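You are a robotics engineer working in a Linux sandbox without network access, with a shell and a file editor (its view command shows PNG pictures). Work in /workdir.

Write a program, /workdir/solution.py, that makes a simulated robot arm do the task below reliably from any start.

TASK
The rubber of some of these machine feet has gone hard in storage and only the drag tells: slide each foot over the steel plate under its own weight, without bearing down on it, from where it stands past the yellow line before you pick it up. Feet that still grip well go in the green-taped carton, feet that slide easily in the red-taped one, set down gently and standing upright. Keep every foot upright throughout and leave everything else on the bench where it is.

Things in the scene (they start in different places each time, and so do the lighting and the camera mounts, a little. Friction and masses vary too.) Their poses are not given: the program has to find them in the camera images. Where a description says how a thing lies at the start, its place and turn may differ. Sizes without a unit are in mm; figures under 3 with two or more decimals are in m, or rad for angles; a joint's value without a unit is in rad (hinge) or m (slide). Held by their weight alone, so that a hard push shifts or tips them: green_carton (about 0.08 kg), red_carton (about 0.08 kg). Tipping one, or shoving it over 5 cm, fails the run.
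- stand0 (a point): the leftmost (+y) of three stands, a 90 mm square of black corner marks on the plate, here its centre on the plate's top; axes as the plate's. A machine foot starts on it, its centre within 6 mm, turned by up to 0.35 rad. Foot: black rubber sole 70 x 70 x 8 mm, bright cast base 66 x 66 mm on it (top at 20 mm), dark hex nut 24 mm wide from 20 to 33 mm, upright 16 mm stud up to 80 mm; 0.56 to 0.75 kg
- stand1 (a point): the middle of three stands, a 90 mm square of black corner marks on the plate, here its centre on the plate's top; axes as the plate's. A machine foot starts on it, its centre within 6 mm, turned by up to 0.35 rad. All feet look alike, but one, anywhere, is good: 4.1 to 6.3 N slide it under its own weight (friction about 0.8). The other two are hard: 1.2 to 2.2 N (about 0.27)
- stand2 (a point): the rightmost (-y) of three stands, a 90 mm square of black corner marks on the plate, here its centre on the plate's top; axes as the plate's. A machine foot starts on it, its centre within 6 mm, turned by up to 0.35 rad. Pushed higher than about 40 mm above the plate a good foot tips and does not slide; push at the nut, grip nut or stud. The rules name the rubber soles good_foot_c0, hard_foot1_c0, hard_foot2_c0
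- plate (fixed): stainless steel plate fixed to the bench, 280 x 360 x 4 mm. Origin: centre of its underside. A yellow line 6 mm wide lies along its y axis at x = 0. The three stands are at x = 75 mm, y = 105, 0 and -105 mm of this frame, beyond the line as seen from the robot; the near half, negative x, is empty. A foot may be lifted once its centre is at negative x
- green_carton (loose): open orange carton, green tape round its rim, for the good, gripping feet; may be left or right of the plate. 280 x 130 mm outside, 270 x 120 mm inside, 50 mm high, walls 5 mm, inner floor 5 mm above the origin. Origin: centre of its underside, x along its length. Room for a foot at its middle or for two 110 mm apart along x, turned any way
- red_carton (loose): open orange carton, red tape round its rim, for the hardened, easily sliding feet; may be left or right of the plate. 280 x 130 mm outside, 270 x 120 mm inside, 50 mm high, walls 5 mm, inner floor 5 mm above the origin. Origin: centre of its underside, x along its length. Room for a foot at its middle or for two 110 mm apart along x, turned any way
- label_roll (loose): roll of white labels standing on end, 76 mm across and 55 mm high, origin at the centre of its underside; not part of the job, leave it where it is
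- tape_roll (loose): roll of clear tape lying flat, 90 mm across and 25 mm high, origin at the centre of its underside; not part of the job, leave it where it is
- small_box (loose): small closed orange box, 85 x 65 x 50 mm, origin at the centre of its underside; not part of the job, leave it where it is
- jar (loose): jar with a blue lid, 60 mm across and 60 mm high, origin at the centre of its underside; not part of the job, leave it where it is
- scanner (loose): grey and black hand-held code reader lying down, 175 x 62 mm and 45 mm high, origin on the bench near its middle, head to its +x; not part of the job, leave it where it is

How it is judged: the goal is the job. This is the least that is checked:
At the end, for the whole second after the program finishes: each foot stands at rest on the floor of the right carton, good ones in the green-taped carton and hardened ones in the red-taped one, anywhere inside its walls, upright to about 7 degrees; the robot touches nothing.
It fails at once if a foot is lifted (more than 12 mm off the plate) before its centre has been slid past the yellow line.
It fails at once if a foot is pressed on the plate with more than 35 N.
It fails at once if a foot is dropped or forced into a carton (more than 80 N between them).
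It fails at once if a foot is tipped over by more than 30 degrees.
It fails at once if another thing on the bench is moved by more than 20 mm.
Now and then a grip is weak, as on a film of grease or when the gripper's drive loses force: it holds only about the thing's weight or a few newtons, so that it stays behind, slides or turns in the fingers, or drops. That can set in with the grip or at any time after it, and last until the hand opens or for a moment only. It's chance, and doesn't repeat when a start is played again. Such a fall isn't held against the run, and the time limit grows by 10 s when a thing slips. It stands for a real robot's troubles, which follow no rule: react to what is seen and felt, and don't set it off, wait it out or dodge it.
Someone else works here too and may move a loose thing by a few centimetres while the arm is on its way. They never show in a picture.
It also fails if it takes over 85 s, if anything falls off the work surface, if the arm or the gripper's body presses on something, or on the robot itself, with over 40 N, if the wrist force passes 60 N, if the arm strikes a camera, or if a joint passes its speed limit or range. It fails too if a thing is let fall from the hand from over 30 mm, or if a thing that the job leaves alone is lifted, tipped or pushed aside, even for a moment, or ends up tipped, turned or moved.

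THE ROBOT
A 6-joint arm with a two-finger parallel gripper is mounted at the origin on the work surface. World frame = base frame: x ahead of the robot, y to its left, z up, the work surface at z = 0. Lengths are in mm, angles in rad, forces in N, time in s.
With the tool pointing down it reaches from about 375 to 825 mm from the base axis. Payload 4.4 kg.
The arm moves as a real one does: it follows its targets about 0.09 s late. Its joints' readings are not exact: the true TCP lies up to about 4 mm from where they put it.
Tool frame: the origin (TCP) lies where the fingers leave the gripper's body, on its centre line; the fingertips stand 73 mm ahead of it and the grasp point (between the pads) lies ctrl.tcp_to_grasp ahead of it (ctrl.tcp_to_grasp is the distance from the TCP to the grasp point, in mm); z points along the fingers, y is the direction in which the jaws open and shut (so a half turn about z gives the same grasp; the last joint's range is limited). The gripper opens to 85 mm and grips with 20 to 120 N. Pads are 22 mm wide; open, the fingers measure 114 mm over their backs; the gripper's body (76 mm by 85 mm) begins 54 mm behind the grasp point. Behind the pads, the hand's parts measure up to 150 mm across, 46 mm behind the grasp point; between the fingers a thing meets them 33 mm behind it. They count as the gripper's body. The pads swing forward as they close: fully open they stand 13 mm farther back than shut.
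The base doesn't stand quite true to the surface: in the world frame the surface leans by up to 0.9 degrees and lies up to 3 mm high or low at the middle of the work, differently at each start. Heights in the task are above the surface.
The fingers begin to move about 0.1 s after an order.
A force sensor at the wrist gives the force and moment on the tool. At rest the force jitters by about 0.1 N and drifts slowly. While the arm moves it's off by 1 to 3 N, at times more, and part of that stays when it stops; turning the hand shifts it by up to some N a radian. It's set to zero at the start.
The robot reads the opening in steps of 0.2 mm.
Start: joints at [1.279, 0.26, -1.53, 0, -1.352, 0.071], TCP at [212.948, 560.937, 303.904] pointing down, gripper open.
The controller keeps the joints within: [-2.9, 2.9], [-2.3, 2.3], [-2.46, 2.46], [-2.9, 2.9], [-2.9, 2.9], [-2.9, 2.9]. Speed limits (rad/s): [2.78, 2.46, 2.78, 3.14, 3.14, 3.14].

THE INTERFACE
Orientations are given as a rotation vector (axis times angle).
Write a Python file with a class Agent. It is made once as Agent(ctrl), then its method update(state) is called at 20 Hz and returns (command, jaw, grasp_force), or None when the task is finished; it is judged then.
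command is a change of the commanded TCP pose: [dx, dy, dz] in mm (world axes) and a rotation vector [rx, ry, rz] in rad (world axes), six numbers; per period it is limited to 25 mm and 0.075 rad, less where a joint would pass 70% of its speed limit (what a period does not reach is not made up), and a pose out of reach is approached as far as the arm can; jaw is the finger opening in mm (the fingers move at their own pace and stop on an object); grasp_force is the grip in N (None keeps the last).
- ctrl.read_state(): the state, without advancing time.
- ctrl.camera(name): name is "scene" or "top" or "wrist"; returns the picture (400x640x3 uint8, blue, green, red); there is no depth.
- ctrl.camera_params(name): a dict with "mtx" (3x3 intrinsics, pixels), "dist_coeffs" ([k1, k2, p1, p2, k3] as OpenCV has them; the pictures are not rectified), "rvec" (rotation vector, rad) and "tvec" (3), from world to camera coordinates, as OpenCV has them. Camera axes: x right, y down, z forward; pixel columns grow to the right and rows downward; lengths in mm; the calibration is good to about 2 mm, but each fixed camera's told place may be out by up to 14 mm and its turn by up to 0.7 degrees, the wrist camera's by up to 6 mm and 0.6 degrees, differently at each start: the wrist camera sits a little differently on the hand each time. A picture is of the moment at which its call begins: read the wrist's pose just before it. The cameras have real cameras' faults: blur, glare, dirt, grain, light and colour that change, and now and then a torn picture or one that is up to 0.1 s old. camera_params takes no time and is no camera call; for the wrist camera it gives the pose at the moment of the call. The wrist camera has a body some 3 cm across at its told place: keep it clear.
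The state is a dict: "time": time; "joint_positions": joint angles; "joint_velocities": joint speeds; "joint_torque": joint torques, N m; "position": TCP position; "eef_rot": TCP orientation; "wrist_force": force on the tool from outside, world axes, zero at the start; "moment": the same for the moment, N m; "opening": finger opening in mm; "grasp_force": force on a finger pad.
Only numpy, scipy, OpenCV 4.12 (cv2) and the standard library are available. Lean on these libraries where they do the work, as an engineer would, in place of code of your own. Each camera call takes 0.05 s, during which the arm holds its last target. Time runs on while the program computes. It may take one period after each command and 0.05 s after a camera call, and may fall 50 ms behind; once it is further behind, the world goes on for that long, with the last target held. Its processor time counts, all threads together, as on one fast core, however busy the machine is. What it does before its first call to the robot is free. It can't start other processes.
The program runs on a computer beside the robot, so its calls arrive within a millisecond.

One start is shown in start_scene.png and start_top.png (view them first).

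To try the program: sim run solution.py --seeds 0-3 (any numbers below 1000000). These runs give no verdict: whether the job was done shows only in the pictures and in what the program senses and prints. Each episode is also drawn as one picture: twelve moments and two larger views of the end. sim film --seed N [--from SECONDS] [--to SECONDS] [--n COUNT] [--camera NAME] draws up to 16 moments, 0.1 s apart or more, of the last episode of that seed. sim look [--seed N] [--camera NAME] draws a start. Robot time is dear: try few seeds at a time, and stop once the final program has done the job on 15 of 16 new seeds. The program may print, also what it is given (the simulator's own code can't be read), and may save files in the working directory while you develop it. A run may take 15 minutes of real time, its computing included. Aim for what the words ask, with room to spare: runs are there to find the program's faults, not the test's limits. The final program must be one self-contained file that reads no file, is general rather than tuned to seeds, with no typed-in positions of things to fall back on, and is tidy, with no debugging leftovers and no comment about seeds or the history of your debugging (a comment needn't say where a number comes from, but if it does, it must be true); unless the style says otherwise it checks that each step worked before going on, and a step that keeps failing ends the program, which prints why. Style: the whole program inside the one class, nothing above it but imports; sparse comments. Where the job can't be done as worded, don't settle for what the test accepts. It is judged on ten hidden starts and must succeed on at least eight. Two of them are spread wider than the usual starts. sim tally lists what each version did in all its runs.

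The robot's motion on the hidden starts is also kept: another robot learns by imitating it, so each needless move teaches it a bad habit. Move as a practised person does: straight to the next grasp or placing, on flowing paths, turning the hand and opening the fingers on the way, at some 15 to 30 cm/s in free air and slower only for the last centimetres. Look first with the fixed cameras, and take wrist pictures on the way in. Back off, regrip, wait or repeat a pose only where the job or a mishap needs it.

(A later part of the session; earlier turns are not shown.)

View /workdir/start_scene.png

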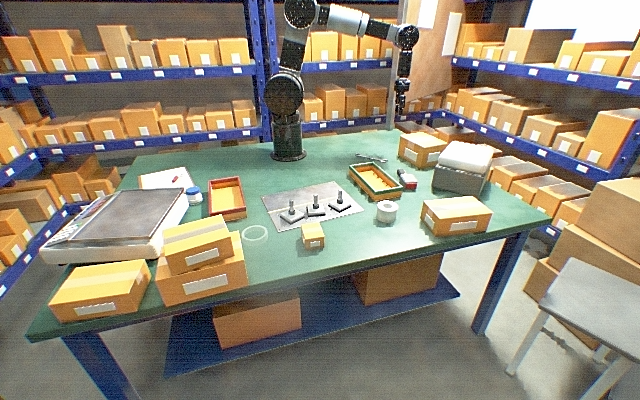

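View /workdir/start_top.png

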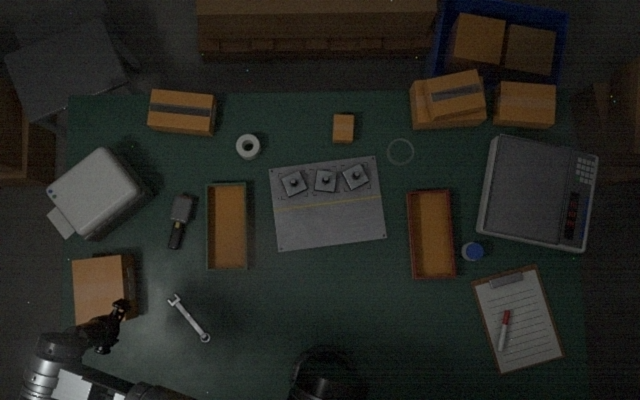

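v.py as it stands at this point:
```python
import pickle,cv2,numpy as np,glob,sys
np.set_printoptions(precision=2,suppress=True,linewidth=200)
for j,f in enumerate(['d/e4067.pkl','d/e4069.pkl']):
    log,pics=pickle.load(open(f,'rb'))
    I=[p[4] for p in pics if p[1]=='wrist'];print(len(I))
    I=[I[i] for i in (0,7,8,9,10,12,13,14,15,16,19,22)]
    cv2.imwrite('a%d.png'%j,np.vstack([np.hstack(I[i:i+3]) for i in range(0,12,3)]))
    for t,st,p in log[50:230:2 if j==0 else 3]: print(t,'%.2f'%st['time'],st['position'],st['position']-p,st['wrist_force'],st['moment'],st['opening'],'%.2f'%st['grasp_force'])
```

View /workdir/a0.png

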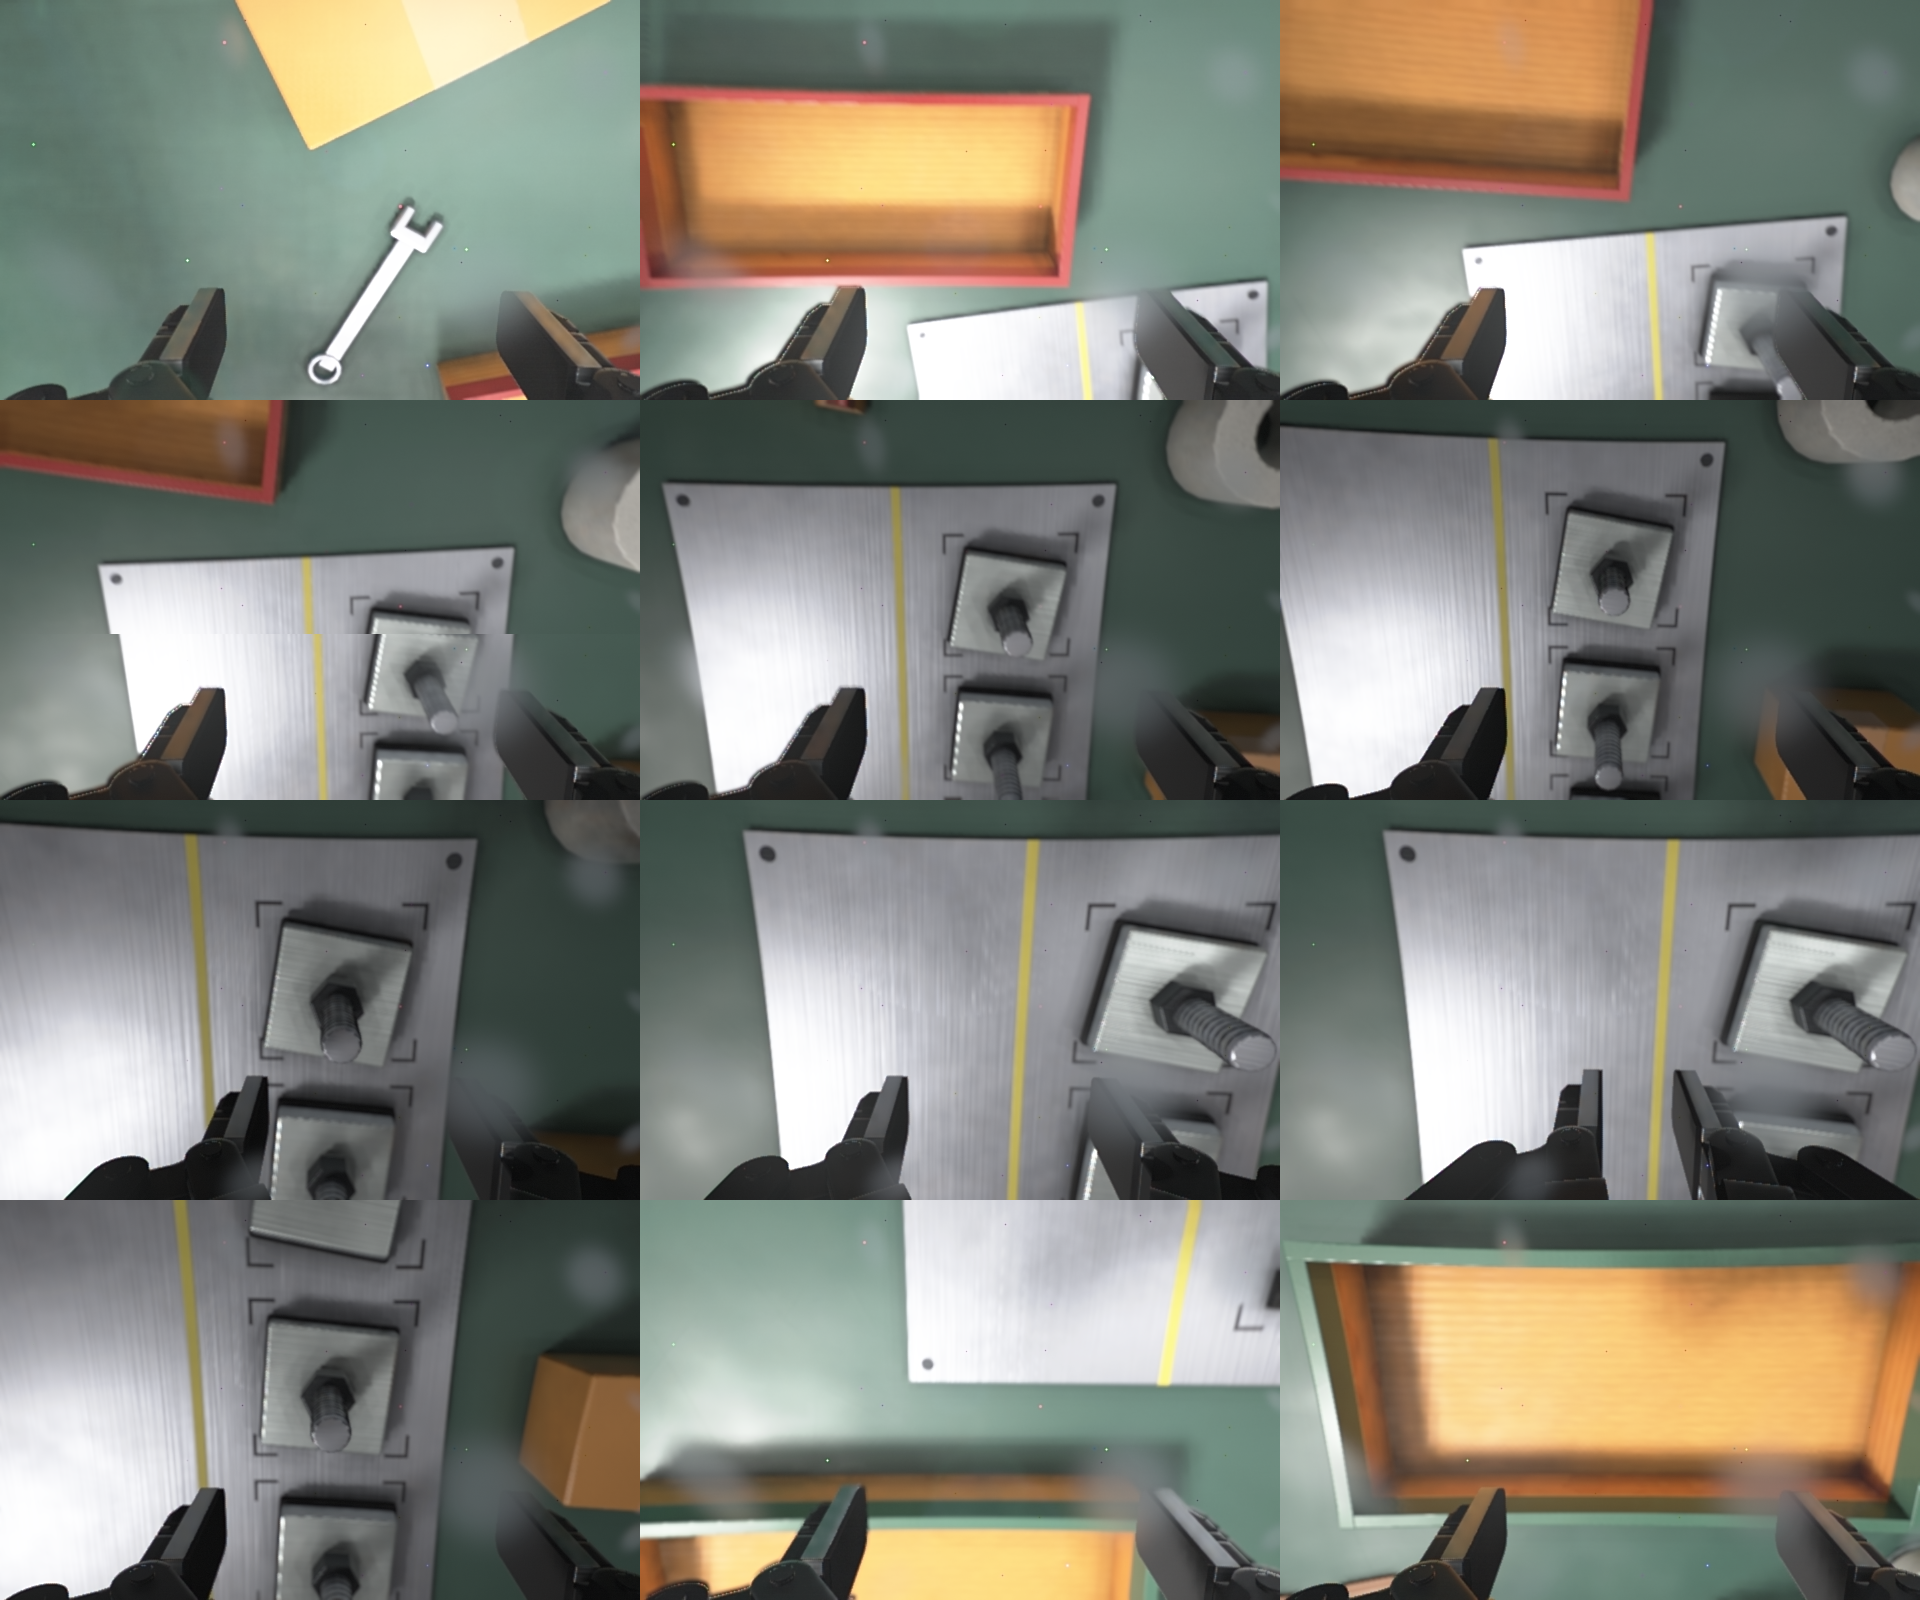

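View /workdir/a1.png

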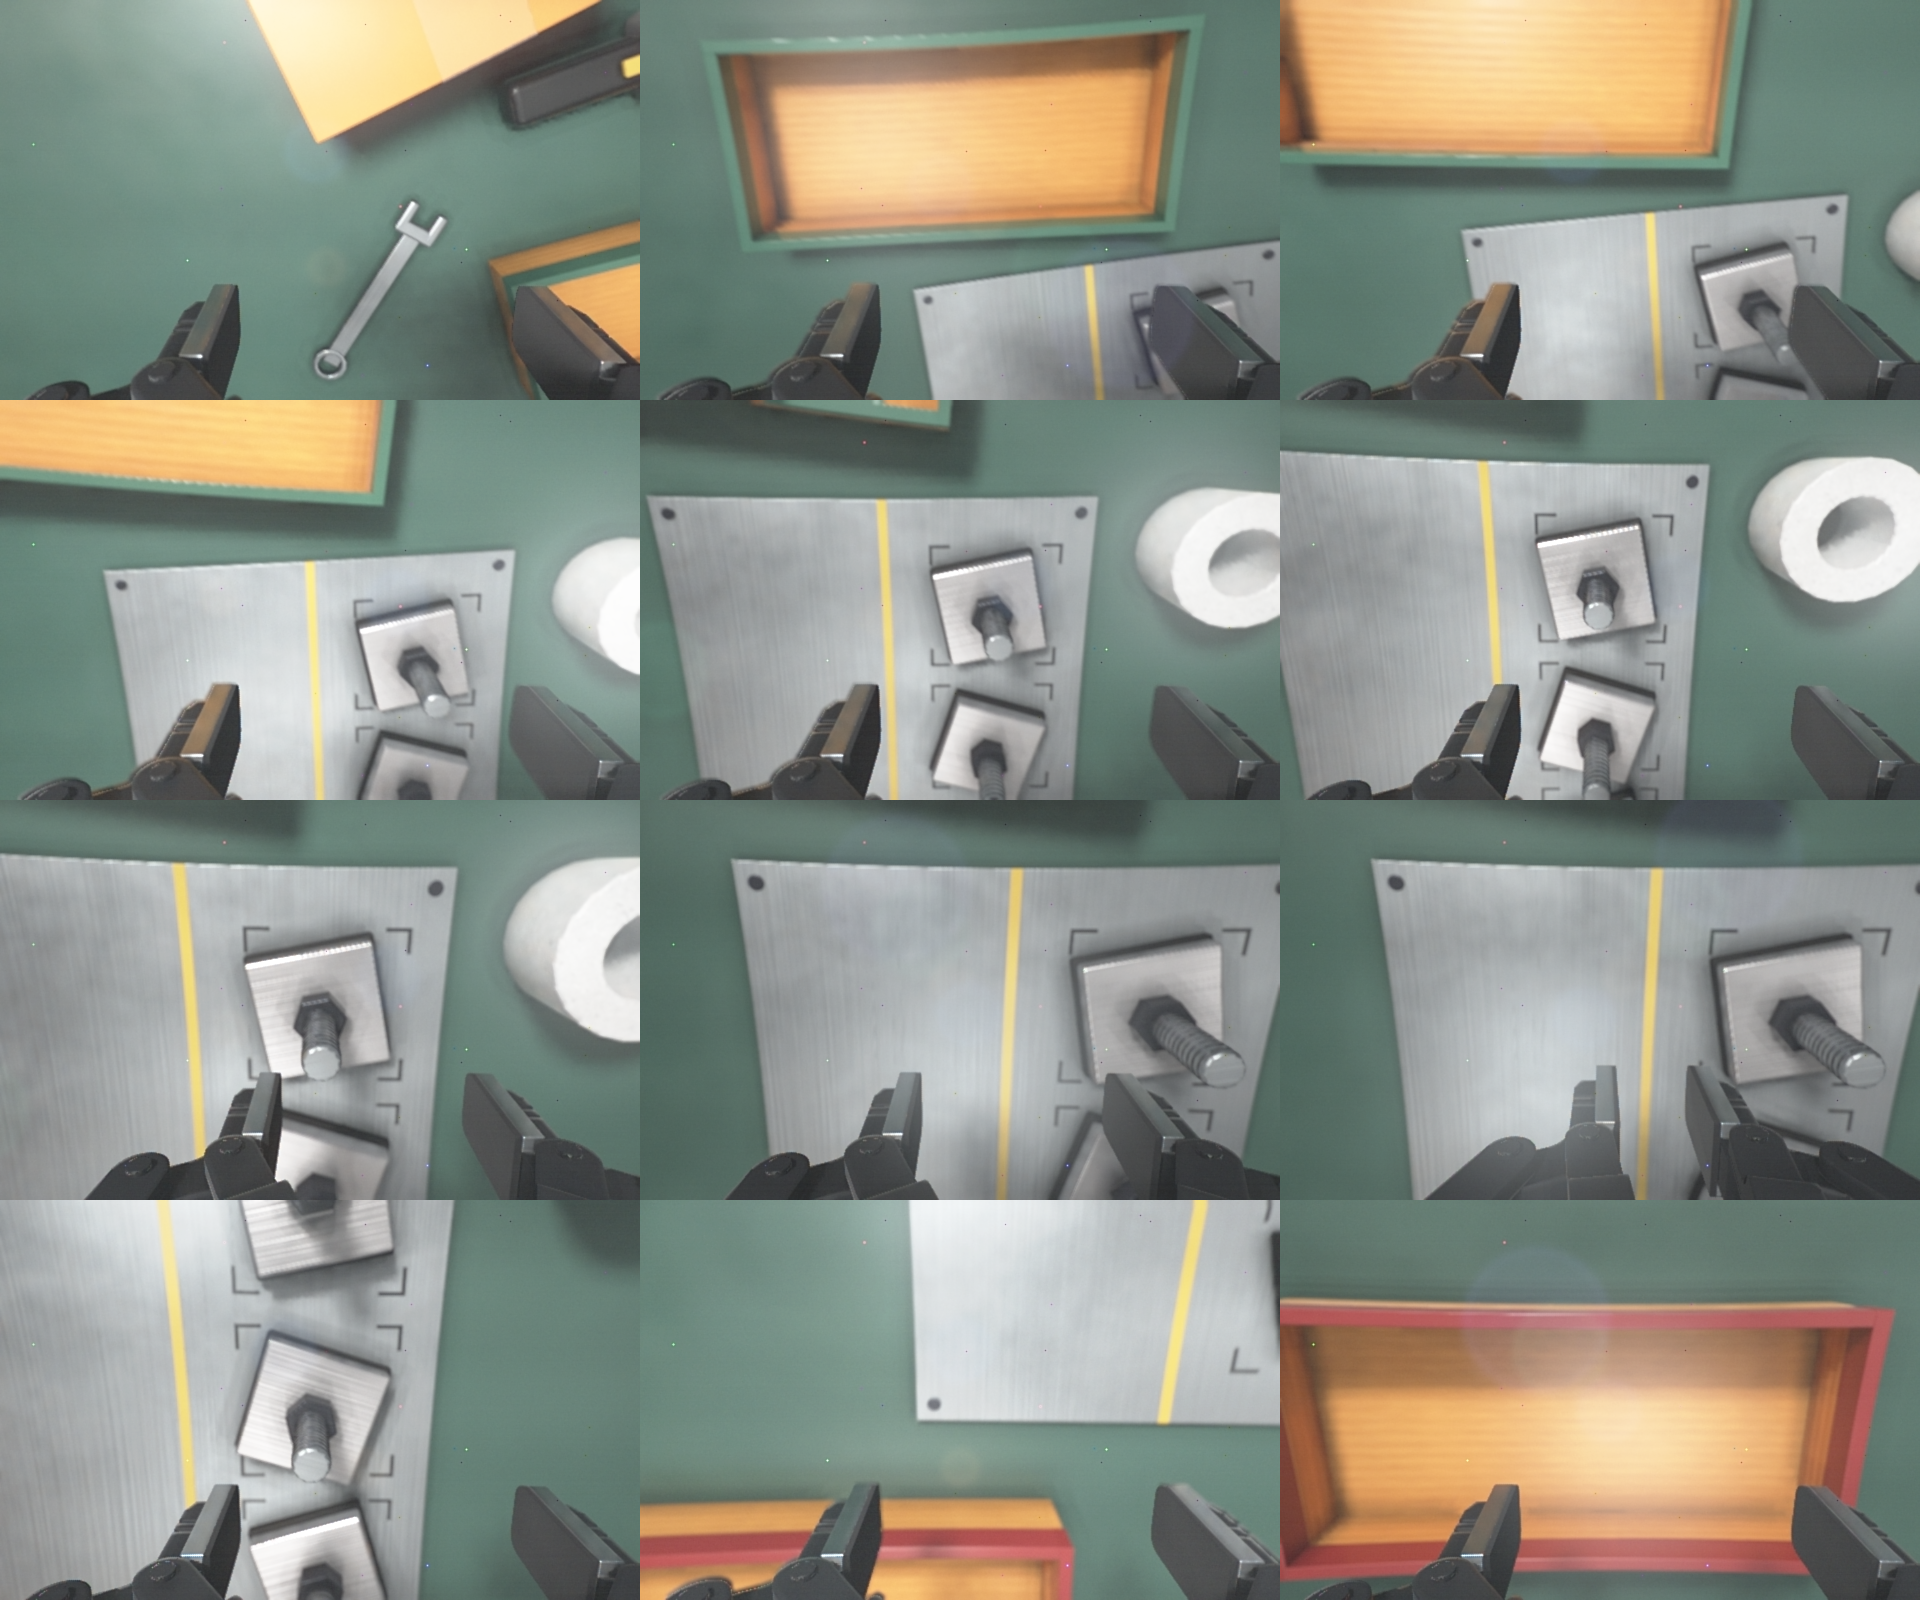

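```bash
cd /workdir; cat > v.py <<'E'
import pickle,cv2,numpy as np,glob,sys
I=[]
for f in sorted(glob.glob('d/p*')): I.append(np.mean(pickle.load(open(f,'rb'))['wrist'],0))
for f in ['d/e4067.pkl','d/e4069.pkl']:
    log,pics=pickle.load(open(f,'rb'));I.append(np.mean([p[4] for p in pics if p[1]=='wrist'][:10],0))
o=[]
for im in I:
    im=(255*(im/255)**.6).astype(np.uint8)
    o.append(np.hstack([cv2.resize(im[270:400,a:a+160],None,fx=4,fy=4,interpolation=cv2.INTER_CUBIC) for a in (110,470)]))
cv2.imwrite('a.png',np.vstack([np.hstack(o[:2]),np.hstack(o[2:])]))
W=[p for p in pics if p[1]=='wrist']
cv2.imwrite('b.png',np.vstack([cv2.resize(W[i][4],None,fx=2,fy=2,interpolation=cv2.INTER_CUBIC) for i in (13,16)]))
E
python3 v.py
```

View /workdir/a.png

View /workdir/b.png

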